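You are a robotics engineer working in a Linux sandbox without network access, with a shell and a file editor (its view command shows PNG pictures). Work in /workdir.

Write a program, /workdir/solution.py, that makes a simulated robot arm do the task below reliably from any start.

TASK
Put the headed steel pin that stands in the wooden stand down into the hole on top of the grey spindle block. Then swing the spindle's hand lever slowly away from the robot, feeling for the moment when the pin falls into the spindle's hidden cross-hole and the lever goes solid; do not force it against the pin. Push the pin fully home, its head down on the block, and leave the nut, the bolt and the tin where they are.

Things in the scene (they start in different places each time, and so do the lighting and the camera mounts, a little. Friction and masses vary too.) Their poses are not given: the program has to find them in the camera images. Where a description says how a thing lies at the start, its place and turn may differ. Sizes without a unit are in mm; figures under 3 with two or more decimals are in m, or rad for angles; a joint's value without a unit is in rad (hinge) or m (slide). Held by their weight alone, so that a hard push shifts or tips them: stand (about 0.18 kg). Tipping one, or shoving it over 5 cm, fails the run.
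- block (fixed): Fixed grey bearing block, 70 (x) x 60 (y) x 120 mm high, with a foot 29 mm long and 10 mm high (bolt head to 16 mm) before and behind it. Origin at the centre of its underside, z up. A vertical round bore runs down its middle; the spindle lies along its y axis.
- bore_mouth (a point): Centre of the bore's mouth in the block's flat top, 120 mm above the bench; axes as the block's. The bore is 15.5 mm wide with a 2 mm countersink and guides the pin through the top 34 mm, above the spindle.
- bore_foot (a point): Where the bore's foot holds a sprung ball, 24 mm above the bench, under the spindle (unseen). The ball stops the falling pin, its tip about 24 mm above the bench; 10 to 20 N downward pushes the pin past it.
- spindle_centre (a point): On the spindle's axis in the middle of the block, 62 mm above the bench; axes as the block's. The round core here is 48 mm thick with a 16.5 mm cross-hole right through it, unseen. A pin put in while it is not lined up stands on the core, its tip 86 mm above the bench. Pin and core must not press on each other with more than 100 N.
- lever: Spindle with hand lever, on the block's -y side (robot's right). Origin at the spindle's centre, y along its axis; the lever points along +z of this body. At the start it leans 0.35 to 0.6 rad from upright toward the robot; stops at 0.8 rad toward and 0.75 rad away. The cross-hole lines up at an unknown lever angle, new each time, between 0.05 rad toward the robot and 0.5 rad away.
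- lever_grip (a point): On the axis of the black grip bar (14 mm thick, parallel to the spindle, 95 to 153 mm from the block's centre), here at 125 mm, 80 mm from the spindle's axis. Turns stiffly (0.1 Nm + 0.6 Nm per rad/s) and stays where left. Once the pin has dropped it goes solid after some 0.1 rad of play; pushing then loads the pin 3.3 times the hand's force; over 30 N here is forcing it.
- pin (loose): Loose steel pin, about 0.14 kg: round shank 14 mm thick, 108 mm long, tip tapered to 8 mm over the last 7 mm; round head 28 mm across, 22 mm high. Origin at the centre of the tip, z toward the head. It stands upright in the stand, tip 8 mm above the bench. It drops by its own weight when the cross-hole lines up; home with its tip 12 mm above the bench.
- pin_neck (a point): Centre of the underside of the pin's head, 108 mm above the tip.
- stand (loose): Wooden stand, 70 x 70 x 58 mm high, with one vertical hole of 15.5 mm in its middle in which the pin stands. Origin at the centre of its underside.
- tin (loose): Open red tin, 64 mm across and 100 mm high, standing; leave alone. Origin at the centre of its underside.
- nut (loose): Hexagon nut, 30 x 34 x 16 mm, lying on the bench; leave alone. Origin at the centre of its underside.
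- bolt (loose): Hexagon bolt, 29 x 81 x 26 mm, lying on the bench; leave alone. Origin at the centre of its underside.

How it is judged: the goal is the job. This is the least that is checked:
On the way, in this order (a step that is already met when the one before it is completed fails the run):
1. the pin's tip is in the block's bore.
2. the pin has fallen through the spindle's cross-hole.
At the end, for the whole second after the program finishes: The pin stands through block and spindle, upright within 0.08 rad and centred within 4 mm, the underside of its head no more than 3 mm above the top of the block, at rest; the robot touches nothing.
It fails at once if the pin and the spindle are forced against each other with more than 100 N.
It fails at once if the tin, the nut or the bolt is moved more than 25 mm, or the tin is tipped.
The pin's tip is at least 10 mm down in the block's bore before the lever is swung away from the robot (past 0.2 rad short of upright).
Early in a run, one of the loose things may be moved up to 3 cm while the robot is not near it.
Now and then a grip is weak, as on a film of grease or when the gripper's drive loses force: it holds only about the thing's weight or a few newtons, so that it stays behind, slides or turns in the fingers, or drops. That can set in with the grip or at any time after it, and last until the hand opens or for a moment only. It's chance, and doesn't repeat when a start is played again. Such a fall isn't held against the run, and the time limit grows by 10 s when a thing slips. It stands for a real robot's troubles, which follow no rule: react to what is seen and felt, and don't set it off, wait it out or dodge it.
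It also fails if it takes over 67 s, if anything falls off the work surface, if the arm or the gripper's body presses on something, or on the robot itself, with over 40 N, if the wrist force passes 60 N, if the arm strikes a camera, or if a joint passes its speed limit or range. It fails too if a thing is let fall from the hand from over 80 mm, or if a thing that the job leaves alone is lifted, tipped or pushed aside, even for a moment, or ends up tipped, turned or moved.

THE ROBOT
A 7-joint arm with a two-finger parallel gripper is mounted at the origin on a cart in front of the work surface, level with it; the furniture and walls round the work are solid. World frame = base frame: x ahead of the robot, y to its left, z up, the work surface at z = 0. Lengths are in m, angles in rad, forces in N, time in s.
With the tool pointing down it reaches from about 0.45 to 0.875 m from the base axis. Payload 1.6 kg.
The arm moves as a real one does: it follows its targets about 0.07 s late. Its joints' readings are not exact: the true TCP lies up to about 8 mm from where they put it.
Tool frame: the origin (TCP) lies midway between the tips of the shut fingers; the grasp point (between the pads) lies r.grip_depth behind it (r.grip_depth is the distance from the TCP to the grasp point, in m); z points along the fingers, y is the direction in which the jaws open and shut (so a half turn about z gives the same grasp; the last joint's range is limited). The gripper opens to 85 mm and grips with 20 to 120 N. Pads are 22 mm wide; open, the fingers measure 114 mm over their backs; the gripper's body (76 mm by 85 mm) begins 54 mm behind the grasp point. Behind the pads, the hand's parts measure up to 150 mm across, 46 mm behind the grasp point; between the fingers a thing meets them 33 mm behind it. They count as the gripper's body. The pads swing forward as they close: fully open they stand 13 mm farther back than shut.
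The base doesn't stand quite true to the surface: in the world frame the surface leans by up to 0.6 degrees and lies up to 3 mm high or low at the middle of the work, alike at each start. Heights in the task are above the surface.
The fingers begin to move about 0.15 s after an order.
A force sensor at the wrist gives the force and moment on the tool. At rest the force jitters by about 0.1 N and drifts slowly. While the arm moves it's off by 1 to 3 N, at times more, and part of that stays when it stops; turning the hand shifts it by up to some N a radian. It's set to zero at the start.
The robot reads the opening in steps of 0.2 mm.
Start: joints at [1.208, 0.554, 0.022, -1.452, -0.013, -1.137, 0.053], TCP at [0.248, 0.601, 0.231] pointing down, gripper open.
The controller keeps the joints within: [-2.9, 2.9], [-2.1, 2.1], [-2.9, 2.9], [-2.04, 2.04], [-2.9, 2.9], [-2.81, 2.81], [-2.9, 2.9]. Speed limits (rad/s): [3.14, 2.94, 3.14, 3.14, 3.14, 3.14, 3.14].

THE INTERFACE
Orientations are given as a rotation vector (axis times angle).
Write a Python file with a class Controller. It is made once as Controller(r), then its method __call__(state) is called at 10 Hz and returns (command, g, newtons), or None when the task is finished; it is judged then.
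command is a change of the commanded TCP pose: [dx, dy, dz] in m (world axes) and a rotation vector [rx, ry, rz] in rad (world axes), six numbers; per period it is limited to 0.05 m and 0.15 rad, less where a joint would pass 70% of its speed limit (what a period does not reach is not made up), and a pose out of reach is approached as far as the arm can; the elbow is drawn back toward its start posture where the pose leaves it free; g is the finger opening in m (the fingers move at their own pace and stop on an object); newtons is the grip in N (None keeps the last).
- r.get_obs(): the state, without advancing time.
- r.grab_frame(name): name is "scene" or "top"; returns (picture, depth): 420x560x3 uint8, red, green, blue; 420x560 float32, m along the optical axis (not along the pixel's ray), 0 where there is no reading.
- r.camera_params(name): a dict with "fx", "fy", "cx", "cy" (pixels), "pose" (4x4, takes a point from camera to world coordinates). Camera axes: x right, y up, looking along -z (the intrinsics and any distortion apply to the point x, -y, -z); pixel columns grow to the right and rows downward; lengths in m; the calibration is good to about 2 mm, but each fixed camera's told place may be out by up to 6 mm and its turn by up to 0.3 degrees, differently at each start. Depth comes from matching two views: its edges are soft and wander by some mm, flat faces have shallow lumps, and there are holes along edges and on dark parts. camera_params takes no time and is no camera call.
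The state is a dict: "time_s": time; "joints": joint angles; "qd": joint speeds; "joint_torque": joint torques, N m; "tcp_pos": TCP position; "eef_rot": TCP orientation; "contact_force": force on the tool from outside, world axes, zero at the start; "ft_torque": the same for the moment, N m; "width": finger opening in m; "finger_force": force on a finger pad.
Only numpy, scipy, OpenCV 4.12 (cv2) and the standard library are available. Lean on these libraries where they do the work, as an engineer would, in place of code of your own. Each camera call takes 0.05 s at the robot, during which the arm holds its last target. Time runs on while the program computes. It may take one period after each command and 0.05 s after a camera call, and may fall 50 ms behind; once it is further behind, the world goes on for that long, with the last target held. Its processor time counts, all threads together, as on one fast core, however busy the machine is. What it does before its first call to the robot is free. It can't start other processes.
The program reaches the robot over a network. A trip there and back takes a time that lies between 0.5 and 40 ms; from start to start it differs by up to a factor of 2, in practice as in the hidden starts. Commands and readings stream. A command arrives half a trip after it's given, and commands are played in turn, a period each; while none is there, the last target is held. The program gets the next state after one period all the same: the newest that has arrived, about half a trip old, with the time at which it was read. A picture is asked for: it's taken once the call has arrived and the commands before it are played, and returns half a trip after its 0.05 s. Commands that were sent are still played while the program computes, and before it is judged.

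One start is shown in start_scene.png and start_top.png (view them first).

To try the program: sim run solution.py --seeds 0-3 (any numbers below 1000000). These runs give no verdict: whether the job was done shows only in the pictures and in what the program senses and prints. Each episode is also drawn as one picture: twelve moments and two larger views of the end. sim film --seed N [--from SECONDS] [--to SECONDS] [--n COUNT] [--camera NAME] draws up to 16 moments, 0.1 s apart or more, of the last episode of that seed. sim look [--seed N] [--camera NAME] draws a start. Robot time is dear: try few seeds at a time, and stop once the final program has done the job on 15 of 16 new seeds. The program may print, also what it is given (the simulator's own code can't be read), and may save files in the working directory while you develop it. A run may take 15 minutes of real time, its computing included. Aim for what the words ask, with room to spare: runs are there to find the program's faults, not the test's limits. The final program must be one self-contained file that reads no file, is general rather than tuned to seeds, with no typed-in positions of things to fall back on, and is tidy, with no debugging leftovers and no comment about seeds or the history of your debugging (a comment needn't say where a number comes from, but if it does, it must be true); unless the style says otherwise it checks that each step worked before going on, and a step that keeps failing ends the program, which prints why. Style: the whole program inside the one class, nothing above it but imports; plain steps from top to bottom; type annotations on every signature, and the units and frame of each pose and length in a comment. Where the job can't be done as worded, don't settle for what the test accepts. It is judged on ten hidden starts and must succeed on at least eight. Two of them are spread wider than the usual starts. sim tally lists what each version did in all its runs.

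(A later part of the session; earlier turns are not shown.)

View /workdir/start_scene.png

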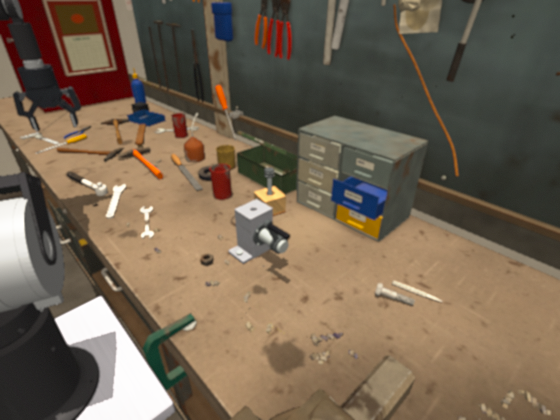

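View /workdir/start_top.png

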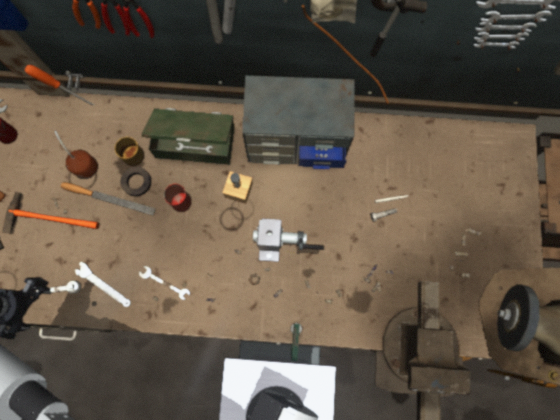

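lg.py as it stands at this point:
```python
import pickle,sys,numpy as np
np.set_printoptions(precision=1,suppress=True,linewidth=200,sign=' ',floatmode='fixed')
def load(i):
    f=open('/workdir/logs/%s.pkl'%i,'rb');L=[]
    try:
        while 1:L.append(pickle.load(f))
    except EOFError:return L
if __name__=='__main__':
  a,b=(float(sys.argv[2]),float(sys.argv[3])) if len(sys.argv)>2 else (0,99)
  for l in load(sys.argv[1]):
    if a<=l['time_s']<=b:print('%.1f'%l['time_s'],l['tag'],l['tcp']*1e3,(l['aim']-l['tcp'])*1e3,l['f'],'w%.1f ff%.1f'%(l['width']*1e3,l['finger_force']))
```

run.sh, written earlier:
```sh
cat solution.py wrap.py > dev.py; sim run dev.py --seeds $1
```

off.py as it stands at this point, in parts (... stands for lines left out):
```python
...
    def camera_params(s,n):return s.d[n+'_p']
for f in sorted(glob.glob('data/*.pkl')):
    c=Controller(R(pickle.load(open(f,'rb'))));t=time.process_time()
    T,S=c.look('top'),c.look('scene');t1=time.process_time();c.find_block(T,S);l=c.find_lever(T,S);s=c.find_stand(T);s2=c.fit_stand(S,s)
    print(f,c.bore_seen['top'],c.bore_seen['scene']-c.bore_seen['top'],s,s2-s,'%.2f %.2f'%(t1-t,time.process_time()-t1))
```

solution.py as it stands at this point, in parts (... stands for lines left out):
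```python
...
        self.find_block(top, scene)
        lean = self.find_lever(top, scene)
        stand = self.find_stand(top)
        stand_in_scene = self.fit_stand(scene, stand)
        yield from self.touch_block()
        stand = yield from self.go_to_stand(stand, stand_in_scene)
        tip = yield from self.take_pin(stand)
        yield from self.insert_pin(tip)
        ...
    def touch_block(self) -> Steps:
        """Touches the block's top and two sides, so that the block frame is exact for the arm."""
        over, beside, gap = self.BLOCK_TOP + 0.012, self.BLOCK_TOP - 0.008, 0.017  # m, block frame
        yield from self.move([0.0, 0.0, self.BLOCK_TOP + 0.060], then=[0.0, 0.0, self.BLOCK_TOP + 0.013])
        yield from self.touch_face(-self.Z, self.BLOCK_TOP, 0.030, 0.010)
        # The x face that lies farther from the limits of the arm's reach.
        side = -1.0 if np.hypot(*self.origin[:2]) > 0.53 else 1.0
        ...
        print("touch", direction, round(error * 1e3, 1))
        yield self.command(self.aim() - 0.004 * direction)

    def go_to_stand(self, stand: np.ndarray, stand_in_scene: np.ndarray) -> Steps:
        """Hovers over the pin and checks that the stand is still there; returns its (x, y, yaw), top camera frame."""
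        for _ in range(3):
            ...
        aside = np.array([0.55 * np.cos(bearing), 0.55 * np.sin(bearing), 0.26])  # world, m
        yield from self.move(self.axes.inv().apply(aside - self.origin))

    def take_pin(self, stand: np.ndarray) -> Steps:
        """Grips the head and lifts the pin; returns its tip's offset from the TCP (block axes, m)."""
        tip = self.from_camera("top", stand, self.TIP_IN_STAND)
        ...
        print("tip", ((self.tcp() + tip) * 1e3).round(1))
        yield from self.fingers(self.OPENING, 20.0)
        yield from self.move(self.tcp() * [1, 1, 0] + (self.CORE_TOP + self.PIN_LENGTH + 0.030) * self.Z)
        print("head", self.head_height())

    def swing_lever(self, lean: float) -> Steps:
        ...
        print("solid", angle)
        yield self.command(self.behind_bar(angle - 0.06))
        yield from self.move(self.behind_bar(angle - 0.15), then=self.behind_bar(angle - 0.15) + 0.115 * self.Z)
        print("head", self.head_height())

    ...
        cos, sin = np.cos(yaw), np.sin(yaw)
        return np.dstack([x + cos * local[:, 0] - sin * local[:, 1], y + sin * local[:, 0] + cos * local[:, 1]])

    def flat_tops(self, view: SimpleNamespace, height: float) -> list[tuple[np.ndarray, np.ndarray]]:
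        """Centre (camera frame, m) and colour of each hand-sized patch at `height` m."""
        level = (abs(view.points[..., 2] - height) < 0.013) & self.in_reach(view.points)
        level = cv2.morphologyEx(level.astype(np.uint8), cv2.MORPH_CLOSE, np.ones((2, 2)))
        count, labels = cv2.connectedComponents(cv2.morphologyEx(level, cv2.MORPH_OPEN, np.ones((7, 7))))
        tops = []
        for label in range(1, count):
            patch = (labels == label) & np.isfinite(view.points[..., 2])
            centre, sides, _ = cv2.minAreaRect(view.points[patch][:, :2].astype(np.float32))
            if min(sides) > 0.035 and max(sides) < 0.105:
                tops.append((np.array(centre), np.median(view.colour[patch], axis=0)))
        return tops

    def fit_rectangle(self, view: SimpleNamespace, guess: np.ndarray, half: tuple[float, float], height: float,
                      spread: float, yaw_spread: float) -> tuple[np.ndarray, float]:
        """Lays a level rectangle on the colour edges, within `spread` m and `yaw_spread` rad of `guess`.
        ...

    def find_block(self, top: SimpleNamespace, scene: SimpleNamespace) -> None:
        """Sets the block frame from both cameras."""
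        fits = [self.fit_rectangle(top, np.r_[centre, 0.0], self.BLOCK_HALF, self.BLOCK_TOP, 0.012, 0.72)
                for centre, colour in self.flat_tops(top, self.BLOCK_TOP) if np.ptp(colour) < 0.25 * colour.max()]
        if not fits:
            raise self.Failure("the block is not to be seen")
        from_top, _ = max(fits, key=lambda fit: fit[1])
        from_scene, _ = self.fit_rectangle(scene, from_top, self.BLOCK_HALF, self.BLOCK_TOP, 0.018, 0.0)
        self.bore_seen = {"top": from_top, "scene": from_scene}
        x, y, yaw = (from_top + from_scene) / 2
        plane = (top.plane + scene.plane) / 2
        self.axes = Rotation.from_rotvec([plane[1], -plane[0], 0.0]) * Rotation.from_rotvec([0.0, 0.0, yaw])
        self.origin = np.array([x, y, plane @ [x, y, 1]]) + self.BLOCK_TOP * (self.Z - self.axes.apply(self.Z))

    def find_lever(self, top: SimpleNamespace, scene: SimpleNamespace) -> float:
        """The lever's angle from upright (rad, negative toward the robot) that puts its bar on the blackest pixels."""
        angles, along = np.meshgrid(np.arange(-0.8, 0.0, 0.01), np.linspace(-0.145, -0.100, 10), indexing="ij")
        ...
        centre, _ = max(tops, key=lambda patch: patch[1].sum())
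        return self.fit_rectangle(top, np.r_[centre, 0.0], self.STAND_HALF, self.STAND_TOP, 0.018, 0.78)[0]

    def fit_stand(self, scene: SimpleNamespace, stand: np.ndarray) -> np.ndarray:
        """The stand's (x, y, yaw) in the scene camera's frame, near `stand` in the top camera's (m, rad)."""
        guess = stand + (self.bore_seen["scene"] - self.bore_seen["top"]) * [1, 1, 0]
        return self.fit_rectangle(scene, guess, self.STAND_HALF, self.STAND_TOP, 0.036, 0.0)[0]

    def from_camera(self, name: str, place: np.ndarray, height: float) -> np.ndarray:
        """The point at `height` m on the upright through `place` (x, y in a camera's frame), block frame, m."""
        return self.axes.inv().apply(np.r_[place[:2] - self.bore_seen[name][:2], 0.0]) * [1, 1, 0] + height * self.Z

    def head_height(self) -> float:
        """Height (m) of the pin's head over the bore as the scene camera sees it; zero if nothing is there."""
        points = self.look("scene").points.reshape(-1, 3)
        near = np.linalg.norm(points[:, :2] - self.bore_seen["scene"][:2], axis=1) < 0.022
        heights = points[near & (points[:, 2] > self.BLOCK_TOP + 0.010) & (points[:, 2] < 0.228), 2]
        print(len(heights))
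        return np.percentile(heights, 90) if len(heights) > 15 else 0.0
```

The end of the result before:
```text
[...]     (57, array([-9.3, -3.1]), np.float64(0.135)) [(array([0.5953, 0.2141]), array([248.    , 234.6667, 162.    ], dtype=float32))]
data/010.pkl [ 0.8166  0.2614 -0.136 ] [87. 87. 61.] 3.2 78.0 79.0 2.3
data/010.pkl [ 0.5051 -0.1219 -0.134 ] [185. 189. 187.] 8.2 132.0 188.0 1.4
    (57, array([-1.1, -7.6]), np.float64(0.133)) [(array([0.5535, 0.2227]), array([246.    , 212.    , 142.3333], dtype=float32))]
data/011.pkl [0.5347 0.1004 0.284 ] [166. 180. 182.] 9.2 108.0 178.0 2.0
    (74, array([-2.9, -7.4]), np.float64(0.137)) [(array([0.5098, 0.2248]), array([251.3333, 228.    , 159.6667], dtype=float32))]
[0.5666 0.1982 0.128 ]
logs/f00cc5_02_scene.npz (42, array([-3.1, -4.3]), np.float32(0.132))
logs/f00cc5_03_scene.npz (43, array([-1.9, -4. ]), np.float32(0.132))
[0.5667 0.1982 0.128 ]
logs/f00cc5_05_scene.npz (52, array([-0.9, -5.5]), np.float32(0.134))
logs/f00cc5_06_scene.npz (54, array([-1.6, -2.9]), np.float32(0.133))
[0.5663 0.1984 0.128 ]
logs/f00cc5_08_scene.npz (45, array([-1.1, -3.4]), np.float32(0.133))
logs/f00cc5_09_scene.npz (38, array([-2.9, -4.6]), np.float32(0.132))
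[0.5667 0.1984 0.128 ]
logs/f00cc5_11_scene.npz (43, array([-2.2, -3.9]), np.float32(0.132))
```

```bash
cd /workdir; python3 - <<'E'
s=open('solution.py').read()
def rep(a,b,new):
    global s
    i=s.index(a);j=s.index(b,i);s=s[:i]+new+s[j:]
rep('    def flat_tops','    def fit_rectangle','''    def flat_tops(self, view: SimpleNamespace, height: float) -> list[tuple[np.ndarray, np.ndarray]]:
        """Middle (x, y in the camera frame, m) and colour of each palm-sized patch at `height` m."""
        level = (abs(view.points[..., 2] - height) < 0.013) & self.in_reach(view.points)
        fill = cv2.GaussianBlur(level.astype(np.float32), (0, 0), 6)
        peaks = (fill > 0.45) & (fill == cv2.dilate(fill, np.ones((25, 25))))
        tops = []
        for row, column in np.argwhere(peaks):
            window = np.s_[max(row - 9, 0):row + 10, max(column - 9, 0):column + 10]
            patch = level[window]
            tops.append((view.points[window][patch, :2].mean(0), np.median(view.colour[window][patch], axis=0)))
        return tops

''')
rep('        fits = [self.fit_rect','        from_top, _','''        fits = [self.fit_rectangle(top, np.r_[centre, 0.0], self.BLOCK_HALF, self.BLOCK_TOP, 0.015, 0.72)
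                for centre, _ in self.flat_tops(top, self.BLOCK_TOP)]
        fits = [(pose, strength) for pose, strength in fits if self.has_bore(top, pose)]
        if not fits:
            raise self.Failure("the block is not to be seen")
''')
rep('    def find_lever','    def find_lever','''    def has_bore(self, top: SimpleNamespace, pose: np.ndarray) -> bool:
        """Whether `pose` (x, y, yaw in the camera frame) is a dark spot in an even face at the block's height."""
        turns = np.arange(16) * np.pi / 8
        circle = np.c_[np.cos(turns), np.sin(turns)]
        spot, face = (self.colour_at(top, self.placed(pose[None], radius * circle), self.BLOCK_TOP).mean(-1)
                      for radius in (0.005, 0.020))
        return spot.mean() < 0.88 * face.mean() - face.std()

''')
rep('    def fit_stand','    def from_camera','')
rep('    def head_height','        return np.percentile','XX')
s=s[:s.index('XX')]+'''    def head_height(self, place: np.ndarray) -> float:
        """Height (m) of a pin's head over `place` (x, y in the top camera's frame); zero if none is there."""
        points = self.look("scene").points.reshape(-1, 3)
        axis = (place + self.bore_seen["scene"] - self.bore_seen["top"])[:2]
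        heights = points[np.linalg.norm(points[:, :2] - axis, axis=1) < 0.022, 2]
        heights = heights[(heights > 0.110) & (heights < self.tcp()[2] - 0.015)]
        print(len(heights))
        return np.percentile(heights, 95) if len(heights) > 12 else 0.0
'''
s=s.replace('self.head_height())','self.head_height(self.bore_seen["top"]))')
rep('    def go_to_stand','    def take_pin','''    def go_to_stand(self, stand: np.ndarray) -> Steps:
        yield from self.move(self.tcp() * [1, 1, 0] + 0.170 * self.Z)
        self.opening = self.OPENING
        yield from self.clear_view(self.from_camera("top", stand, 0.0))
        stand = self.find_stand(self.look("top"))
        print("stand", stand)
        yield from self.move(self.from_camera("top", stand, 0.170))
        print("head", self.head_height(stand))
        return stand

    def clear_view(self, place: np.ndarray) -> Steps:
        """Swings the arm to the left of `place` (block frame, m), so that the top camera sees it."""
        x, y, _ = self.axes.apply(place) + self.origin
        bearing = np.arctan2(y, x) + 0.40
        aside = np.array([0.55 * np.cos(bearing), 0.55 * np.sin(bearing), 0.22])  # world, m
        yield from self.move(self.axes.inv().apply(aside - self.origin))

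''')
s=s.replace("        stand_in_scene = self.fit_stand(scene, stand)\n","        print('stand',stand)\n").replace("go_to_stand(stand, stand_in_scene)","go_to_stand(stand)")
s=s.replace("np.array([x, y, plane @ [x, y, 1]])","np.array([x, y, 0.0])").replace("self.BLOCK_TOP + 0.013])","self.BLOCK_TOP + 0.015])").replace("self.BLOCK_TOP, 0.030, 0.010)","self.BLOCK_TOP, 0.032, 0.011)")
open('solution.py','w').write(s)
E
sed -i 's/;s2=c.fit_stand(S,s)//; s/,s2-s,/,/' off.py; python3 off.py | grep data && bash run.sh 0
```

```text
data/000.pkl [ 0.6244  0.0097 -0.142 ] [ 0.0083 -0.006  -0.008 ] [ 0.5974  0.3219 -0.232 ] 0.07 0.10
data/001.pkl [ 0.6425  0.0282 -0.166 ] [-0.0066 -0.0043  0.008 ] [0.5666 0.1982 0.128 ] 0.06 0.08
data/002.pkl [ 0.5906 -0.0469 -0.142 ] [-0.0034  0.005  -0.024 ] [0.5646 0.288  0.404 ] 0.14 0.08
data/003.pkl [ 0.5902  0.0228 -0.09  ] [0.0007 0.0087 0.008 ] [ 0.4567  0.297  -0.054 ] 0.09 0.09
data/004.pkl [0.5021 0.0403 0.33  ] [ 0.0037  0.0043 -0.008 ] [ 0.6007  0.2681 -0.128 ] 0.08 0.10
data/005.pkl [0.556  0.0978 0.142 ] [ 0.001   0.0014 -0.022 ] [0.4327 0.3313 0.382 ] 0.12 0.10
data/006.pkl [0.5481 0.0711 0.03  ] [-0.0013  0.0023 -0.03  ] [ 0.5029  0.2878 -0.504 ] 0.11 0.10
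data/007.pkl [0.5536 0.1593 0.226 ] [-0.0003  0.0033 -0.022 ] [0.4751 0.4034 0.202 ] 0.08 0.08
data/008.pkl [0.504 0.087 0.218] [-0.0104  0.0037  0.008 ] [ 0.5142  0.3509 -0.014 ] 0.11 0.11
data/009.pkl [ 0.5837 -0.0786  0.008 ] [ 0.0017 -0.001  -0.006 ] [ 0.6086  0.2218 -0.586 ] 0.10 0.10
data/010.pkl [ 0.5051 -0.1219 -0.142 ] [-0.003  -0.0013  0.03  ] [0.5634 0.2348 0.098 ] 0.12 0.10
data/011.pkl [0.5348 0.1004 0.284 ] [ 0.0013 -0.0007  0.008 ] [0.5141 0.228  0.06  ] 0.14 0.11
seed 0: ran (39.51 s, 0.08 s of it while the program computed)
  peaks (forces smoothed over 0.04 s; joint_speed as a share of its limit): {'wrist_N': 24.31, 'joint_speed': 0.22}
  printed:
    id f00cc5
    lever -0.5299999999999998 90.85408 233.74677
    stand [0.56669571 0.19825608 0.128     ]
    touch [-0. -0. -1.] 2.3
    touch [1. 0. 0.] -1.6
    touch [-0. -1. -0.] -8.9
    stand [0.56669063 0.19805235 0.12      ]
    37
    head 0.13472948613080124
    tip [ 2.1  2.8 86.3]
    243
    head 0.20967890472244238
    solid 0.5200000000000009
    175
    head 0.14819836478586815
    home 0.4053295189478945 [-8.48333708  0.19431114 22.7277417 ]
    again 0.6552753022771862 [-1.77465428 -0.15817504  5.51896373]
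    Done: the pin is home.
seed 0 drawn, picture: /workdir/pics/film_16_0.png
1 run
```

View /workdir/pics/film_16_0.png

```bash
cd /workdir; python3 lg.py f00cc5 13 40
```

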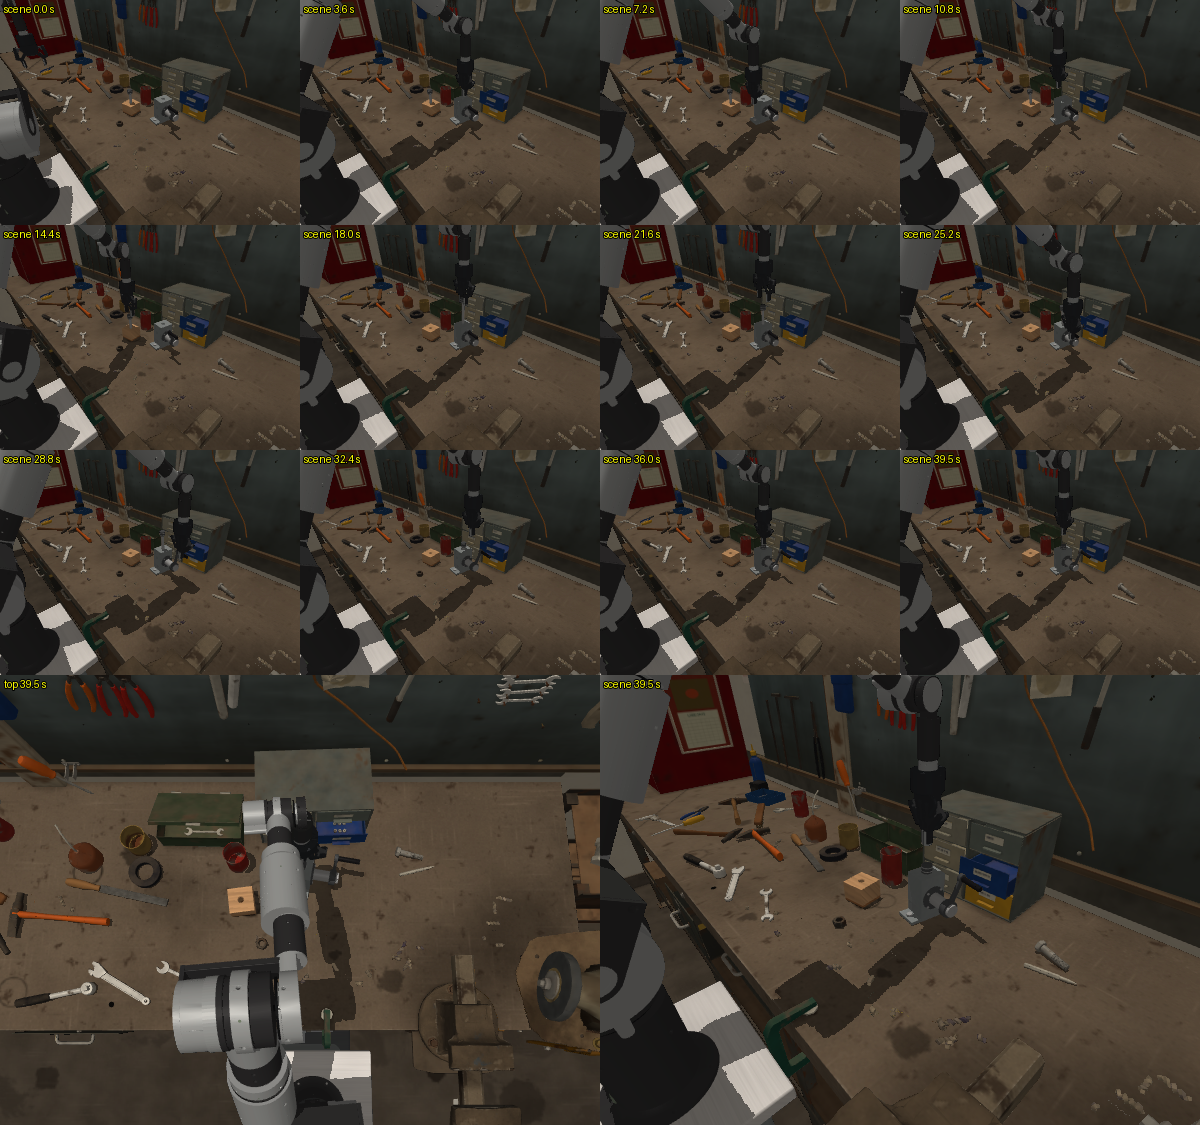

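```text
13.0 go_to_stand/move [-185.9  217.9  192.7] [ 42.2 -32.2 -12.3] [ 0.5 -0.2  0.6] w59.9 ff0.0
13.1 go_to_stand/move [-158.7  196.9  185.5] [ 36.0 -27.2 -10.6] [ 0.5 -0.8  0.1] w59.9 ff0.0
13.2 go_to_stand/move [-134.6  178.3  179.1] [ 26.2 -19.4  -7.7] [-0.0 -0.1 -0.6] w59.9 ff0.0
13.3 go_to_stand/move [-115.9  163.5  173.9] [12.8 -8.6 -3.9] [ 0.5 -0.2 -0.1] w59.9 ff0.0
13.4 take_pin/tare/wait [-104.8  154.6  170.7] [ 1.7  0.3 -0.7] [-0.0  0.1 -0.0] w59.9 ff0.0
13.7 take_pin/tare/wait [-102.7  154.5  170.6] [-0.4  0.4 -0.6] [-0.1  0.0  0.0] w59.9 ff0.0
13.8 take_pin/move [-103.0  155.1  170.9] [-0.2 -0.1 -2.7] [ 0.0  0.0  0.0] w59.9 ff0.0
13.9 take_pin/move [-102.6  155.5  170.9] [-0.5 -0.6 -7.5] [-0.2  0.2  0.1] w59.9 ff0.0
14.0 take_pin/move [-101.7  156.2  169.4] [ -1.4  -1.3 -13.2] [-0.0  0.6  0.9] w59.9 ff0.0
14.1 take_pin/move [-102.1  156.0  163.1] [ -1.0  -1.0 -15.6] [-0.3  0.4  1.0] w59.9 ff0.0
14.2 take_pin/move [-102.6  155.8  154.2] [ -0.5  -0.8 -16.2] [-0.1  0.3  0.2] w59.9 ff0.0
14.3 take_pin/move [-102.9  155.6  144.4] [ -0.2  -0.7 -15.8] [-0.1  0.4  0.2] w59.9 ff0.0
14.4 take_pin/move [-103.1  155.6  134.6] [ -0.1  -0.6 -14.7] [ 0.4 -0.5 -0.0] w59.9 ff0.0
14.5 take_pin/move [-103.2  155.6  125.3] [  0.0  -0.6 -12.6] [-0.0  0.6  0.4] w59.9 ff0.0
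14.6 take_pin/move [-103.3  155.6  117.1] [ 0.1 -0.6 -9.3] [-0.1  0.3 -0.2] w59.9 ff0.0
14.7 take_pin/move [-103.3  155.6  110.9] [ 0.2 -0.7 -4.9] [-0.0  0.3 -0.5] w59.9 ff0.0
14.8 take_pin/fingers/wait [-103.4  155.6  107.2] [ 0.3 -0.7 -1.2] [-0.0  0.1 -0.2] w59.9 ff0.0
14.9 take_pin/fingers/wait [-103.3  155.7  106.5] [ 0.1 -0.8 -0.5] [-0.0  0.0  0.2] w59.9 ff0.0
15.0 take_pin/fingers/wait [-103.3  155.8  106.5] [ 0.1 -0.8 -0.5] [-0.0  0.1 -0.2] w54.2 ff0.0
15.1 take_pin/fingers/wait [-103.3  155.8  106.5] [ 0.1 -0.9 -0.5] [ 0.1  0.3  0.0] w39.3 ff0.0
15.2 take_pin/fingers/wait [-103.1  155.8  106.6] [-0.0 -0.9 -0.6] [ 0.8 -1.6  7.0] w26.0 ff78.2
15.3 take_pin/move [-103.1  155.7  106.8] [ 0.0 -0.8  5.3] [-0.1 -1.1  2.4] w26.0 ff78.3
15.4 take_pin/move [-103.8  155.4  107.8] [ 0.6 -0.4 20.4] [ 0.1 -0.0 -1.9] w26.0 ff78.6
15.5 take_pin/move [-105.0  155.0  116.3] [ 1.9 -0.0 34.6] [ 0.1 -0.2 -2.5] w26.0 ff78.6
15.6 take_pin/move [-104.6  155.6  135.9] [ 1.5 -0.7 41.1] [ 0.6 -0.2 -1.9] w26.0 ff78.6
15.7 take_pin/move [-104.1  156.0  161.2] [ 1.0 -1.0 41.8] [ 0.0  0.3 -1.4] w26.0 ff78.6
15.8 take_pin/move [-103.7  155.9  188.4] [ 0.5 -1.0 37.4] [ 0.2  0.6 -1.4] w26.0 ff78.6
15.9 take_pin/move [-103.4  156.1  214.0] [ 0.3 -1.1 27.9] [ 0.4  0.5 -1.4] w26.0 ff78.6
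16.0 take_pin/move [-103.2  156.2  234.8] [ 0.1 -1.3 13.2] [-0.1  0.2 -0.2] w26.0 ff78.6
16.1 insert_pin/move [-103.0  156.3  247.5] [ 3.4 -6.7  0.6] [ 0.4  0.4 -0.4] w26.0 ff78.6
16.2 insert_pin/move [-102.1  154.5  250.3] [ 12.0 -19.1  -2.2] [-0.4  0.5 -1.5] w26.0 ff78.6
16.3 insert_pin/move [-97.1 146.5 249.4] [ 20.7 -31.7  -1.2] [-0.5  0.6 -1.8] w26.0 ff78.6
16.4 insert_pin/move [-85.5 129.6 248.9] [ 25.4 -39.2  -0.5] [-1.2  0.1 -1.2] w26.0 ff78.6
16.5 insert_pin/move [-70.3 106.6 248.9] [ 27.3 -42.0  -0.5] [-0.1  0.7 -1.3] w26.0 ff78.6
16.6 insert_pin/move [-53.4  81.0 249.1] [ 26.6 -40.8  -0.5] [-0.4  0.1 -1.4] w26.0 ff78.6
16.7 insert_pin/move [-36.3  55.1 249.1] [ 23.3 -35.5  -0.5] [-0.7  0.7 -1.5] w26.0 ff78.6
16.8 insert_pin/move [-20.8  31.3 249.0] [ 17.3 -26.0  -0.3] [ 0.5  0.3 -1.4] w26.0 ff78.6
16.9 insert_pin/move [ -8.6  11.9 248.8] [  8.6 -11.9   0.0] [ 1.2 -0.1 -1.6] w26.0 ff78.6
17.0 insert_pin/tare/wait [ -1.3   0.4 248.5] [ 1.3 -0.4  0.2] [ 0.6 -1.1 -1.5] w26.0 ff78.6
17.1 insert_pin/tare/wait [  0.3  -1.3 248.7] [-0.3  1.3  0.1] [ 0.4  0.1 -0.6] w26.0 ff78.6
17.2 insert_pin/move [   0.1    0.4  248.7] [-0.1 -0.4 -2.4] [ 0.0  0.0  0.0] w26.0 ff78.6
17.3 insert_pin/move [   0.2    0.8  248.8] [-0.3 -0.9 -8.5] [-0.3 -0.3  0.2] w26.0 ff78.6
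17.4 insert_pin/move [   0.5    1.2  246.4] [ -0.6  -1.4 -13.2] [-0.2 -0.4  0.4] w26.0 ff78.6
17.5 insert_pin/move [   0.1    1.3  239.9] [ -0.2  -1.6 -12.6] [-0.2 -0.3  0.0] w26.0 ff78.6
17.6 insert_pin/move [ -0.3   1.3 232.0] [ 0.2 -1.7 -7.2] [-0.4  0.1 -1.0] w26.0 ff78.6
17.7 insert_pin/creep [ -0.6   1.0 226.4] [ 0.4 -1.4 -2.8] [-0.6 -0.1 -0.4] w26.0 ff78.6
17.8 insert_pin/creep [ -0.2   0.6 224.6] [ 0.1 -1.0 -2.2] [-0.3  0.2  0.1] w26.0 ff78.6
17.9 insert_pin/creep [   0.1    0.4  224.0] [-0.2 -0.8 -2.9] [-0.2  0.3  0.1] w26.0 ff78.6
18.0 insert_pin/creep [   0.1    0.3  223.1] [-0.3 -0.7 -3.1] [-0.2  0.2  0.3] w26.0 ff78.6
18.1 insert_pin/creep [   0.1    0.2  221.8] [-0.2 -0.6 -3.0] [-0.1 -0.1  0.3] w26.0 ff78.6
18.2 insert_pin/creep [   0.0    0.2  220.4] [-0.2 -0.5 -2.8] [-0.1 -0.3 -0.2] w26.0 ff78.6
18.3 insert_pin/creep [   0.0    0.1  219.1] [-0.2 -0.5 -2.8] [ 0.3 -0.3  0.1] w26.0 ff78.6
18.4 insert_pin/creep [   0.5    0.1  218.5] [-0.6 -0.5 -3.3] [-0.2 -0.2  6.0] w26.0 ff79.0
18.5 insert_pin/creep [   0.4    0.4  217.1] [-0.6 -0.7 -3.2] [ 0.5  0.5  0.9] w26.0 ff78.7
18.6 insert_pin/creep [   0.3    0.8  215.5] [-0.4 -1.1 -2.7] [ 0.7  1.3  1.4] w26.0 ff78.7
18.7 insert_pin/creep [   0.4    0.9  214.3] [-0.4 -1.1 -2.8] [ 1.3  1.9  1.7] w26.0 ff78.7
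18.8 insert_pin/creep [   0.5    1.1  213.3] [-0.4 -1.0 -2.9] [ 1.2  2.7  2.2] w26.0 ff78.8
18.9 insert_pin/creep [   0.7    1.3  212.2] [-0.4 -0.9 -3.0] [ 1.7  3.0  2.6] w26.0 ff78.8
19.0 insert_pin/creep [   0.6    1.6  210.7] [-0.1 -0.8 -2.7] [ 1.8  2.8  0.7] w26.0 ff78.6
19.1 insert_pin/creep [   0.7    1.7  209.4] [ 0.1 -0.5 -2.6] [ 2.1  3.3  0.9] w26.0 ff78.6
19.2 insert_pin/creep [   0.8    1.7  208.2] [ 0.1 -0.3 -4.0] [ 1.7  3.2  1.0] w26.0 ff78.6
19.3 insert_pin/creep [   1.0    1.8  206.6] [ 0.0 -0.0 -5.0] [ 1.2  2.8  0.9] w26.0 ff78.6
19.4 insert_pin/creep [   1.1    1.9  203.9] [ 0.1  0.1 -4.9] [ 1.3  2.1  0.2] w26.0 ff78.6
19.5 insert_pin/creep [   1.1    2.0  201.2] [ 0.2  0.2 -4.7] [ 1.4  2.3  0.6] w26.0 ff78.6
19.6 insert_pin/creep [   1.2    2.1  198.6] [ 0.3  0.3 -4.7] [ 1.6  2.2  0.6] w26.0 ff78.6
19.7 insert_pin/creep [   1.3    2.2  196.1] [ 0.2  0.2 -4.7] [ 1.2  1.3  0.5] w26.0 ff78.7
19.8 insert_pin/creep [   1.4    2.3  193.5] [ 0.1  0.2 -4.7] [ 0.8  1.2  0.5] w26.0 ff78.7
19.9 insert_pin/creep [   1.5    2.4  190.9] [ 0.1  0.1 -3.0] [ 0.4  0.6  0.4] w26.0 ff78.7
20.0 insert_pin/creep [   1.4    2.5  188.9] [ 0.1 -0.0 -1.7] [ 0.9  0.7  0.3] w26.0 ff78.7
20.1 insert_pin/creep [   1.6    2.6  188.2] [ 0.0 -0.1 -1.9] [ 0.7  0.4  0.5] w26.0 ff78.7
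20.2 insert_pin/creep [   1.6    2.7  187.7] [-0.0 -0.1 -2.2] [ 0.6  0.2  0.5] w26.0 ff78.8
20.3 insert_pin/creep [   1.6    2.7  186.9] [-0.1 -0.2 -2.2] [ 0.5  0.1  0.4] w26.0 ff78.8
20.4 insert_pin/creep [   1.7    2.8  186.0] [-0.1 -0.2 -2.2] [ 0.5 -0.3  0.4] w26.0 ff78.8
20.5 insert_pin/creep [   1.7    2.8  185.2] [-0.1 -0.3 -2.1] [ 0.5 -0.3  2.2] w26.0 ff79.0
20.6 insert_pin/fingers/wait [   2.1    2.8  185.1] [-0.5 -0.3 -2.0] [ 0.2 -0.3  6.8] w26.0 ff79.5
20.7 insert_pin/fingers/wait [   2.3    2.8  185.0] [-0.8 -0.3 -2.0] [-0.1 -0.2  8.8] w26.0 ff79.7
20.8 insert_pin/fingers/wait [   2.0    2.9  184.6] [-0.5 -0.4 -1.5] [ 0.2 -0.3  1.8] w31.9 ff0.0
20.9 insert_pin/fingers/wait [   1.4    2.9  183.7] [ 0.2 -0.4 -0.7] [ 0.0 -0.2  1.4] w46.7 ff0.0
21.0 insert_pin/fingers/wait [   1.4    3.0  183.6] [ 0.1 -0.5 -0.5] [-0.1 -0.3  1.6] w59.7 ff0.0
21.1 insert_pin/move [   1.5    3.0  183.5] [ 0.1 -0.5  4.2] [-0.1 -0.1  1.6] w59.9 ff0.0
21.2 insert_pin/move [   1.1    2.9  183.9] [ 0.5 -0.2 15.5] [ 0.0 -0.2  1.3] w59.9 ff0.0
21.3 insert_pin/move [   0.3    2.7  190.0] [  1.2   0.0  24.5] [-0.8  0.5  0.3] w59.9 ff0.0
21.4 insert_pin/move [   1.1    3.0  204.6] [ 0.4 -0.1 25.1] [ 0.0  0.6  0.9] w59.9 ff0.0
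21.5 insert_pin/move [   1.8    3.3  221.8] [-0.4 -0.4 19.6] [ 0.1 -0.0  1.2] w59.9 ff0.0
21.6 insert_pin/move [   2.1    3.6  236.6] [-0.6 -0.5  9.4] [ 0.2  0.1  1.9] w59.9 ff0.0
21.7 swing_lever/move [   2.2    3.7  245.8] [-3.7 -6.4  0.2] [-0.2 -0.3  2.1] w59.9 ff0.0
21.9 swing_lever/move [   0.8    2.1  247.0] [-10.2 -19.9  -1.0] [ 0.3  0.6  1.6] w59.9 ff0.0
22.1 swing_lever/move [ -4.3  -6.1 244.9] [-16.3 -33.0   1.1] [ 0.3  0.9  1.3] w54.2 ff0.0
22.1 swing_lever/move [-13.9 -24.6 245.0] [-19.5 -38.9   1.0] [ 0.3  0.5  0.8] w39.3 ff0.0
22.2 swing_lever/move [-25.7 -48.0 246.1] [-20.5 -39.9  -0.1] [-0.6 -0.3  1.7] w24.3 ff0.0
22.4 swing_lever/move [-38.6 -73.0 246.8] [-18.8 -36.3  -0.8] [-0.5  0.6  1.3] w9.1 ff0.0
22.4 swing_lever/move [-51.0 -96.7 247.2] [-14.3 -27.6  -1.2] [-0.3  0.1  1.7] w0.0 ff0.0
22.6 swing_lever/move [ -61.1 -116.2  247.5] [ -7.2 -13.8  -1.5] [-0.5 -1.0  1.0] w0.0 ff0.0
22.6 swing_lever/move [ -67.0 -127.9  247.8] [-1.3 -2.1 -7.3] [-0.9 -1.2  1.7] w0.0 ff0.0
22.8 swing_lever/move [ -67.9 -130.6  246.1] [ -0.4   0.6 -20.0] [-0.0 -0.2  2.1] w0.0 ff0.0
22.9 swing_lever/move [ -67.1 -130.5  237.7] [ -1.2   0.5 -31.2] [ 0.5  0.1  2.3] w0.0 ff0.0
22.9 swing_lever/move [ -67.5 -130.5  220.2] [ -0.8   0.5 -35.2] [-0.7  0.2  2.0] w0.0 ff0.0
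23.1 swing_lever/move [ -67.9 -130.6  199.0] [ -0.4   0.6 -33.6] [-0.9 -0.6  2.5] w0.0 ff0.0
23.1 swing_lever/move [ -68.3 -130.9  177.6] [  0.0   0.9 -26.6] [-0.3  0.3  1.4] w0.0 ff0.0
23.2 swing_lever/move [ -68.8 -130.8  159.2] [  0.5   0.8 -13.8] [-0.3 -0.3  1.3] w0.0 ff0.0
23.4 swing_lever/move [ -69.3 -130.5  147.5] [ 1.0  0.5 -4.3] [-0.1  0.1  0.7] w0.0 ff0.0
23.4 swing_lever/move [ -68.6 -130.2  144.2] [ 0.3  0.2 -6.7] [-0.3 -0.1  1.4] w0.0 ff0.0
23.6 swing_lever/move [ -67.4 -129.9  142.8] [ -0.9  -0.1 -13.1] [ 0.3  0.0  2.2] w0.0 ff0.0
23.6 swing_lever/move [ -67.4 -129.7  136.8] [ -0.9  -0.3 -15.6] [-0.4 -0.6  1.8] w0.0 ff0.0
23.8 swing_lever/move [ -67.9 -129.4  127.7] [ -0.4  -0.6 -14.3] [-0.5  0.1  1.6] w0.0 ff0.0
23.9 swing_lever/move [ -68.3 -129.1  118.5] [ -0.0  -0.9 -10.9] [ 0.2  0.2  1.5] w0.0 ff0.0
23.9 swing_lever/move [ -68.5 -129.0  111.1] [ 0.2 -1.0 -5.6] [ 0.4 -0.1  1.1] w0.0 ff0.0
24.1 swing_lever/tare/wait [ -68.6 -128.8  106.6] [ 0.3 -1.2 -1.2] [-0.1  0.1  0.8] w0.0 ff0.0
24.1 swing_lever/tare/wait [ -68.4 -128.8  105.7] [ 0.1 -1.2 -0.2] [ 0.2 -0.1  1.7] w0.0 ff0.0
24.2 swing_lever [ -68.4 -129.1  105.7] [ 2.0 -0.9  1.5] [ 0.0  0.0  0.0] w0.0 ff0.0
24.4 swing_lever [ -68.2 -129.4  105.9] [ 3.7 -0.6  2.9] [-0.3 -0.2 -0.2] w0.0 ff0.0
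24.4 swing_lever [ -66.2 -129.3  107.8] [ 3.7 -0.7  2.5] [-0.7 -0.5  0.0] w0.0 ff0.0
24.6 swing_lever [ -63.7 -129.1  109.9] [ 3.2 -0.9  2.0] [-0.5  0.2 -0.0] w0.0 ff0.0
24.6 swing_lever [ -61.6 -129.2  111.8] [ 3.1 -0.8  1.5] [-1.0  0.1  0.1] w0.0 ff0.0
24.8 swing_lever [ -59.4 -129.3  113.7] [ 3.1 -0.7  1.0] [-1.1 -0.1 -0.2] w0.0 ff0.0
24.9 swing_lever [ -57.2 -129.4  115.5] [ 3.0 -0.6  0.5] [-0.5 -0.1 -0.2] w0.0 ff0.0
24.9 swing_lever [ -55.4 -129.4  116.8] [ 3.3 -0.6  0.5] [-2.1 -0.0 -1.7] w0.0 ff0.7
25.1 swing_lever [ -54.3 -129.4  117.4] [ 4.4 -0.6  1.1] [-3.9  0.2  0.3] w0.0 ff1.7
25.1 swing_lever [ -52.4 -129.4  118.5] [ 4.8 -0.6  1.1] [-5.9  0.5  2.1] w0.0 ff2.7
25.2 swing_lever [ -50.2 -129.4  119.7] [ 4.7 -0.6  1.0] [-6.0  0.2  3.0] w0.0 ff2.9
25.4 swing_lever [ -47.9 -129.4  120.9] [ 4.7 -0.6  0.8] [-6.8  0.7  3.4] w0.0 ff2.9
25.4 swing_lever [ -45.6 -129.4  122.0] [ 4.7 -0.6  0.6] [-6.3  0.8  3.8] w0.0 ff2.9
25.6 swing_lever [ -43.2 -129.4  123.1] [ 4.6 -0.6  0.4] [-6.3  0.5  4.3] w-0.0 ff2.9
25.6 swing_lever [ -40.8 -129.4  124.1] [ 4.6 -0.6  0.2] [-6.2  0.8  4.6] w-0.0 ff2.9
25.8 swing_lever [ -38.4 -129.4  125.0] [ 3.3 -0.6 -0.3] [-6.4  0.9  5.5] w-0.0 ff2.8
25.9 swing_lever [ -36.2 -129.4  125.7] [ 2.3 -0.6 -0.6] [-5.3  0.7  5.1] w-0.0 ff2.4
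25.9 swing_lever [ -34.6 -129.4  126.0] [ 1.9 -0.6 -0.7] [-4.5  0.7  4.4] w-0.0 ff2.0
26.1 swing_lever [ -33.3 -129.4  126.3] [ 1.7 -0.6 -0.6] [-4.4  0.6  4.3] w-0.0 ff1.9
26.1 swing_lever [ -32.1 -129.4  126.5] [ 1.7 -0.6 -0.5] [-4.0  0.4  3.7] w-0.0 ff1.8
26.2 swing_lever [ -30.8 -129.5  126.7] [ 1.7 -0.5 -0.4] [-4.0  0.5  3.6] w-0.0 ff1.7
26.4 swing_lever [ -29.6 -129.5  126.9] [ 1.7 -0.5 -0.4] [-3.8  0.4  3.2] w-0.0 ff1.7
26.4 swing_lever [ -28.4 -129.5  127.2] [ 1.7 -0.5 -0.4] [-3.9  0.4  3.4] w-0.0 ff1.6
26.6 swing_lever [ -27.2 -129.5  127.5] [ 1.6 -0.5 -0.5] [-3.9  0.5  3.2] w-0.0 ff1.6
26.6 swing_lever [ -26.0 -129.5  127.7] [ 1.6 -0.5 -0.5] [-3.8  0.5  3.2] w-0.0 ff1.6
26.8 swing_lever [ -24.8 -129.5  127.9] [ 1.6 -0.5 -0.6] [-3.6  0.3  3.2] w-0.0 ff1.5
26.9 swing_lever [ -23.6 -129.5  128.1] [ 1.6 -0.5 -0.6] [-3.8  0.4  2.8] w-0.0 ff1.5
26.9 swing_lever [ -22.5 -129.5  128.2] [ 1.7 -0.5 -0.5] [-3.5  0.4  2.6] w-0.0 ff1.4
27.1 swing_lever [ -21.3 -129.5  128.4] [ 1.7 -0.5 -0.6] [-3.4  0.5  2.7] w-0.0 ff1.4
27.1 swing_lever [ -20.1 -129.5  128.6] [ 1.7 -0.5 -0.6] [-3.1  0.6  2.5] w-0.0 ff1.4
27.2 swing_lever [ -18.9 -129.5  128.7] [ 1.7 -0.5 -0.6] [-3.0  0.7  2.3] w-0.0 ff1.3
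27.4 swing_lever [ -17.7 -129.5  128.8] [ 1.7 -0.5 -0.7] [-3.0  0.8  2.1] w-0.0 ff1.3
27.4 swing_lever [ -16.5 -129.5  128.9] [ 1.7 -0.5 -0.7] [-2.9  0.8  2.6] w-0.0 ff1.3
27.6 swing_lever [ -15.3 -129.5  129.0] [ 1.7 -0.5 -0.7] [-3.1  1.0  2.4] w-0.0 ff1.3
27.6 swing_lever [ -14.1 -129.5  129.1] [ 1.7 -0.5 -0.8] [-3.2  0.9  2.5] w-0.0 ff1.3
27.8 swing_lever [ -12.9 -129.5  129.1] [ 1.7 -0.5 -0.8] [-3.1  0.8  2.5] w-0.0 ff1.2
27.9 swing_lever [ -11.7 -129.5  129.1] [ 1.7 -0.5 -0.8] [-3.4  0.8  2.5] w-0.0 ff1.2
27.9 swing_lever [ -10.5 -129.5  129.2] [ 1.7 -0.5 -0.9] [-3.1  0.7  2.7] w-0.0 ff1.2
28.1 swing_lever [  -9.3 -129.5  129.1] [ 1.7 -0.5 -0.9] [-3.1  0.9  2.4] w0.0 ff1.2
28.1 swing_lever [  -8.2 -129.5  129.1] [ 1.7 -0.5 -0.9] [-2.7  1.0  1.8] w0.0 ff1.1
28.2 swing_lever [  -7.0 -129.5  129.0] [ 1.7 -0.5 -0.9] [-3.0  0.8  1.8] w0.0 ff1.1
28.4 swing_lever [  -5.8 -129.5  128.9] [ 1.7 -0.5 -0.9] [-2.7  1.0  2.0] w0.0 ff1.1
28.4 swing_lever [  -4.6 -129.5  128.9] [ 1.7 -0.5 -1.0] [-2.8  1.0  1.9] w0.0 ff1.1
28.6 swing_lever [  -3.4 -129.5  128.8] [ 1.7 -0.5 -1.0] [-2.5  0.8  1.8] w0.0 ff1.1
28.6 swing_lever [  -2.2 -129.5  128.7] [ 1.7 -0.5 -1.0] [-2.2  1.1  2.0] w0.0 ff1.1
28.8 swing_lever [  -1.0 -129.5  128.5] [ 1.7 -0.5 -1.1] [-2.7  1.1  2.0] w0.0 ff1.1
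28.9 swing_lever [   0.1 -129.5  128.4] [ 1.7 -0.5 -1.1] [-2.6  1.2  1.8] w0.0 ff1.0
28.9 swing_lever [   1.3 -129.5  128.2] [ 1.6 -0.5 -1.1] [-2.5  1.3  2.1] w0.0 ff1.0
29.1 swing_lever [   2.5 -129.5  128.0] [ 1.6 -0.5 -1.2] [-2.5  1.1  1.7] w0.0 ff0.9
29.1 swing_lever [   3.7 -129.5  127.8] [ 1.5 -0.5 -1.1] [-1.7  0.5  1.0] w0.0 ff0.7
29.2 swing_lever [   4.8 -129.5  127.5] [ 1.6 -0.5 -1.2] [-2.5  0.8  1.4] w0.0 ff0.9
29.4 swing_lever [   6.0 -129.7  127.2] [ 1.6 -0.3 -1.1] [-1.4  0.2  0.4] w0.0 ff0.8
29.4 swing_lever [   7.1 -129.7  127.0] [ 1.6 -0.3 -1.2] [-1.7  0.2 -0.3] w0.0 ff0.6
29.6 swing_lever [   8.1 -129.7  126.7] [ 1.7 -0.3 -1.2] [-2.4  0.3  0.4] w0.0 ff0.9
29.6 swing_lever [   9.2 -129.7  126.4] [ 1.7 -0.3 -1.2] [-1.8  0.0 -0.5] w0.0 ff0.6
29.8 swing_lever [  10.3 -129.7  126.1] [ 1.7 -0.3 -1.3] [-2.2  0.2  0.1] w0.0 ff0.9
29.9 swing_lever [  11.4 -129.7  125.8] [ 1.8 -0.3 -1.3] [-2.4  0.2  0.1] w0.0 ff1.0
29.9 swing_lever [  12.5 -129.7  125.5] [ 1.8 -0.3 -1.4] [-2.7 -0.1  0.2] w0.0 ff1.1
30.1 swing_lever [  13.6 -129.7  125.1] [ 1.7 -0.3 -1.4] [-2.6 -0.3  0.3] w0.0 ff1.1
30.1 swing_lever [  14.7 -129.6  124.8] [ 1.7 -0.4 -1.4] [-2.9 -0.6  0.7] w0.0 ff1.2
30.2 swing_lever [  15.8 -129.6  124.4] [ 1.7 -0.4 -1.5] [-3.1 -0.4  0.6] w0.0 ff1.3
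30.4 swing_lever [  16.9 -129.6  124.0] [ 1.7 -0.4 -1.5] [-3.2 -0.5  0.7] w0.0 ff1.5
30.4 swing_lever [  17.8 -129.6  123.6] [ 1.8 -0.4 -1.6] [-3.9 -0.6  1.8] w0.0 ff1.8
30.6 swing_lever [  18.8 -129.6  123.2] [ 1.9 -0.4 -1.6] [-4.4 -1.0  2.3] w0.0 ff2.1
30.6 swing_lever [  19.8 -129.6  122.7] [ 2.0 -0.4 -1.7] [-6.0 -0.6  4.3] w0.0 ff2.8
30.8 swing_lever [  20.3 -129.7  122.4] [-2.8 -0.3  0.5] [-8.8 -0.1  7.8] w0.0 ff4.0
30.9 swing_lever/move [  20.2 -129.7  122.4] [-6.0 -0.3  1.7] [-3.7  0.2  3.8] w-0.0 ff1.8
30.9 swing_lever/move [  18.0 -129.8  123.3] [-7.1 -0.2  1.9] [-0.5 -0.2  0.5] w0.0 ff0.0
31.1 swing_lever/move [  14.2 -129.9  124.9] [-3.2 -0.1  6.6] [-0.4 -0.0 -0.3] w0.0 ff0.0
31.1 swing_lever/move [  11.6 -130.0  128.0] [-0.7 -0.0 20.0] [ 0.2 -0.0  0.2] w0.0 ff0.0
31.2 swing_lever/move [   9.9 -129.9  136.9] [ 1.1 -0.1 33.5] [-0.2  0.3 -1.8] w0.0 ff0.0
31.4 swing_lever/move [  10.3 -129.6  156.0] [ 0.6 -0.4 38.9] [-0.3 -0.1 -0.5] w0.0 ff0.0
31.4 swing_lever/move [  10.8 -129.2  180.6] [ 0.1 -0.8 36.8] [-1.0 -0.4  0.4] w0.0 ff0.0
31.6 swing_lever/move [  11.2 -128.6  205.5] [-0.2 -1.4 28.3] [-0.3 -0.0  0.6] w0.0 ff0.0
31.6 swing_lever/move [  11.5 -128.4  226.5] [-0.6 -1.6 13.7] [-0.2  0.3  0.7] w0.0 ff0.0
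31.8 push_pin_home/move [  11.8 -128.4  239.7] [-1.3  4.0 -1.8] [-0.6  0.4  1.2] w0.0 ff0.0
32.0 push_pin_home/move [  11.0 -128.4  240.9] [-1.8 18.7 -9.3] [-0.6 -0.4  0.5] w0.0 ff0.0
32.1 push_pin_home/move [  10.6 -121.0  236.9] [ -3.1  32.2 -14.1] [-0.3 -0.9  0.4] w0.0 ff0.0
32.2 push_pin_home/move [   9.0 -103.0  229.2] [ -3.5  38.0 -16.6] [-0.3 -0.6  0.1] w0.0 ff0.0
32.3 push_pin_home/move [  7.0 -79.7 219.7] [ -3.5  38.6 -17.2] [ 0.6 -0.6 -0.9] w0.0 ff0.0
32.4 push_pin_home/move [  4.8 -55.0 209.4] [ -3.1  34.7 -15.8] [-0.5  0.5 -0.1] w0.0 ff0.0
32.5 push_pin_home/move [  2.6 -31.6 199.5] [ -2.2  26.0 -12.1] [-0.1  0.7 -0.3] w0.0 ff0.0
32.6 push_pin_home/move [  0.8 -12.5 191.2] [-0.8 12.5 -6.2] [-0.8 -0.1  0.1] w0.0 ff0.0
32.7 push_pin_home/move [ -0.3  -1.0 186.2] [ 0.3  1.0 -3.1] [-0.5  1.0 -0.1] w0.0 ff0.0
32.8 push_pin_home/move [ -0.1   1.9 184.5] [ 0.1 -1.9 -6.3] [-0.6  0.2  0.3] w0.0 ff0.0
32.9 push_pin_home/move [   0.3    1.9  182.6] [ -0.3  -1.9 -10.6] [-0.6 -0.2  0.4] w0.0 ff0.0
33.0 push_pin_home/move [   0.4    1.1  177.4] [ -0.4  -1.1 -11.7] [-0.7 -0.1  0.4] w0.0 ff0.0
33.1 push_pin_home/move [   0.3    0.3  170.4] [-0.3 -0.3 -9.5] [-0.2  0.4  0.2] w0.0 ff0.0
33.2 push_pin_home/move [  0.2  -0.4 164.1] [-0.2  0.4 -5.1] [ 0.1  0.4 -0.1] w0.0 ff0.0
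33.3 push_pin_home/tare/wait [  0.1  -0.8 160.2] [-0.1  0.8 -1.2] [-0.2  0.3 -0.3] w0.0 ff0.0
33.4 push_pin_home/tare/wait [  0.2  -0.4 159.3] [-0.2  0.4 -0.3] [-0.1  0.1  0.1] w0.0 ff0.0
33.5 push_pin_home/creep [  0.1  -0.0 159.3] [-0.1  0.0 -1.0] [ 0.0  0.0  0.0] w0.0 ff0.0
33.6 push_pin_home/creep [   0.1    0.2  159.3] [-0.1 -0.2 -1.7] [ 0.2 -0.1 -0.0] w0.0 ff0.0
33.7 push_pin_home/creep [   0.5    0.5  159.2] [-0.5 -0.5 -2.4] [ 0.2 -0.1 -0.1] w0.0 ff0.0
33.8 push_pin_home/creep [   0.4    0.5  158.8] [-0.4 -0.5 -2.7] [ 0.3 -0.1  0.1] w0.0 ff0.0
33.9 push_pin_home/creep [   0.3    0.5  157.9] [-0.3 -0.5 -2.5] [ 0.3 -0.5  0.2] w0.0 ff0.0
34.0 push_pin_home/creep [   0.2    0.5  156.9] [-0.2 -0.5 -2.2] [ 0.1 -0.5  0.0] w0.0 ff0.0
34.1 push_pin_home/creep [   0.2    0.5  156.1] [-0.2 -0.5 -2.0] [-0.1 -0.2  0.1] w0.0 ff0.0
34.2 push_pin_home/creep [   0.2    0.5  155.3] [-0.2 -0.5 -2.0] [-0.0 -0.3 -0.0] w0.0 ff0.0
34.3 push_pin_home/creep [   0.2    0.5  154.6] [-0.2 -0.5 -2.0] [-0.0 -0.3 -0.1] w0.0 ff0.0
34.4 push_pin_home/creep [   0.2    0.5  154.0] [-0.2 -0.5 -2.1] [-0.2 -0.3  2.4] w0.0 ff1.2
34.5 push_pin_home/creep [   0.2    0.4  153.5] [-0.2 -0.4 -2.3] [-0.8 -0.4  3.4] w0.0 ff1.6
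34.6 push_pin_home/creep [   0.2    0.5  152.8] [-0.2 -0.5 -2.3] [-1.0 -0.5  3.4] w0.0 ff1.6
34.7 push_pin_home/creep [   0.1    0.5  152.0] [-0.1 -0.5 -2.2] [-1.2 -0.3  3.8] w0.0 ff1.7
34.8 push_pin_home/creep [   0.1    0.5  151.2] [-0.1 -0.5 -2.1] [-1.0 -0.2  3.6] w0.0 ff1.7
34.9 push_pin_home/creep [   0.1    0.5  150.3] [-0.1 -0.5 -1.9] [-1.2 -0.2  3.0] w0.0 ff1.5
35.0 push_pin_home/creep [   0.0    0.5  149.5] [-0.0 -0.5 -1.9] [-1.0 -0.2  2.4] w0.0 ff1.3
35.1 push_pin_home/creep [   0.0    0.5  148.8] [-0.0 -0.5 -1.8] [-0.9 -0.1  2.2] w0.0 ff1.2
35.2 push_pin_home/creep [ -0.0   0.5 148.1] [ 0.0 -0.5 -1.9] [-1.5 -0.1  2.5] w0.0 ff1.3
35.3 push_pin_home/creep [ -0.0   0.5 147.4] [ 0.0 -0.5 -1.8] [-1.9 -0.2  2.2] w0.0 ff1.0
35.4 push_pin_home/creep [ -0.0   0.5 146.7] [ 0.0 -0.5 -1.8] [-1.7 -0.3  1.9] w0.0 ff1.0
35.5 push_pin_home/creep [ -0.0   0.5 146.0] [ 0.0 -0.5 -1.8] [-1.7 -0.4  1.7] w0.0 ff0.9
35.6 push_pin_home/creep [ -0.0   0.5 145.3] [ 0.0 -0.5 -1.8] [-2.0 -0.4  1.7] w0.0 ff0.9
35.7 push_pin_home/creep [   0.1    0.5  144.6] [-0.1 -0.5 -1.9] [-1.7 -0.3  1.5] w0.0 ff0.8
35.8 push_pin_home/creep [   0.1    0.5  143.9] [-0.1 -0.5 -1.5] [-1.7 -0.0  1.5] w0.0 ff0.8
35.9 push_pin_home/creep [   0.1    0.5  143.3] [-0.1 -0.5 -1.2] [-1.7 -0.4  1.3] w0.0 ff0.7
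36.0 push_pin_home/creep [   0.2    0.5  143.1] [-0.2 -0.5 -1.2] [-1.5 -0.2  1.6] w0.0 ff0.7
36.1 push_pin_home/creep [   0.2    0.5  142.9] [-0.2 -0.5 -1.3] [-1.7 -0.3  1.6] w0.0 ff0.7
36.2 push_pin_home/creep [   0.2    0.5  142.7] [-0.2 -0.5 -1.4] [-2.1 -0.3  4.1] w-0.0 ff1.9
36.3 push_pin_home/creep [   0.2    0.5  142.7] [-0.2 -0.5 -1.7] [-2.9 -0.1  5.9] w-0.0 ff2.8
36.4 push_pin_home/creep [   0.2    0.5  142.6] [-0.2 -0.5 -1.9] [-3.6  0.1  7.9] w-0.0 ff3.9
36.5 push_pin_home/creep [   0.2    0.5  142.6] [-0.2 -0.5 -2.2] [-4.1 -0.1  9.7] w-0.0 ff4.7
36.6 push_pin_home/creep [   0.2    0.5  142.6] [-0.2 -0.5 -2.5] [-4.8  0.0 11.5] w0.0 ff5.6
36.7 push_pin_home/creep [   0.2    0.5  142.5] [-0.2 -0.5 -2.7] [-5.5  0.1 13.4] w0.0 ff6.6
36.8 push_pin_home/creep [   0.2    0.5  142.5] [-0.2 -0.5 -3.0] [-6.1  0.0 15.2] w0.0 ff7.5
36.9 push_pin_home/creep [   0.2    0.5  142.5] [-0.2 -0.5 -3.3] [-6.6  0.2 17.1] w0.0 ff8.4
37.0 push_pin_home/creep [   0.2    0.5  142.5] [-0.2 -0.5 -3.5] [-7.2  0.3 19.0] w0.0 ff9.3
37.1 push_pin_home/creep [   0.2    0.5  142.4] [-0.2 -0.5 -3.8] [-8.0  0.1 20.8] w0.0 ff10.3
37.2 push_pin_home/move [   0.2    0.5  142.4] [-0.2 -0.5 -1.8] [-8.5  0.2 22.7] w0.0 ff11.2
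37.3 push_pin_home/move [   0.2    0.5  142.4] [-0.2 -0.5  0.2] [-8.5  0.2 23.0] w0.0 ff11.3
37.4 push_pin_home/wait [   0.2    0.5  142.6] [-0.2 -0.5  0.1] [-3.6  0.1  9.8] w0.0 ff4.8
37.5 push_pin_home/wait [   0.2    0.5  142.7] [-0.2 -0.5 -0.0] [-1.9 -0.1  5.5] w0.0 ff2.6
37.6 push_pin_home/wait [   0.2    0.5  142.7] [-0.2 -0.5 -0.0] [-1.9 -0.2  5.5] w-0.0 ff2.6
37.7 push_pin_home/move [   0.2    0.5  142.7] [-0.2 -0.5  5.2] [-1.8 -0.2  5.5] w0.0 ff2.6
37.8 push_pin_home/move [ -0.3   0.4 143.4] [ 0.3 -0.4 16.8] [-0.0 -0.3 -0.3] w0.0 ff0.0
37.9 push_pin_home/move [ -1.2   0.2 150.3] [ 1.2 -0.2 24.7] [-0.2 -0.8 -0.6] w0.0 ff0.0
38.0 push_pin_home/move [ -0.4   0.6 165.4] [ 0.4 -0.6 22.0] [-0.2  0.1  0.1] w0.0 ff0.0
38.1 push_pin_home/move [   0.4    1.0  181.8] [-0.4 -1.0 10.8] [ 0.2 -0.6  0.6] w0.0 ff0.0
38.2  [   0.8    1.3  192.7] [-0.8 -1.3 -0.1] [ 0.6 -0.5  0.9] w0.0 ff0.0
```

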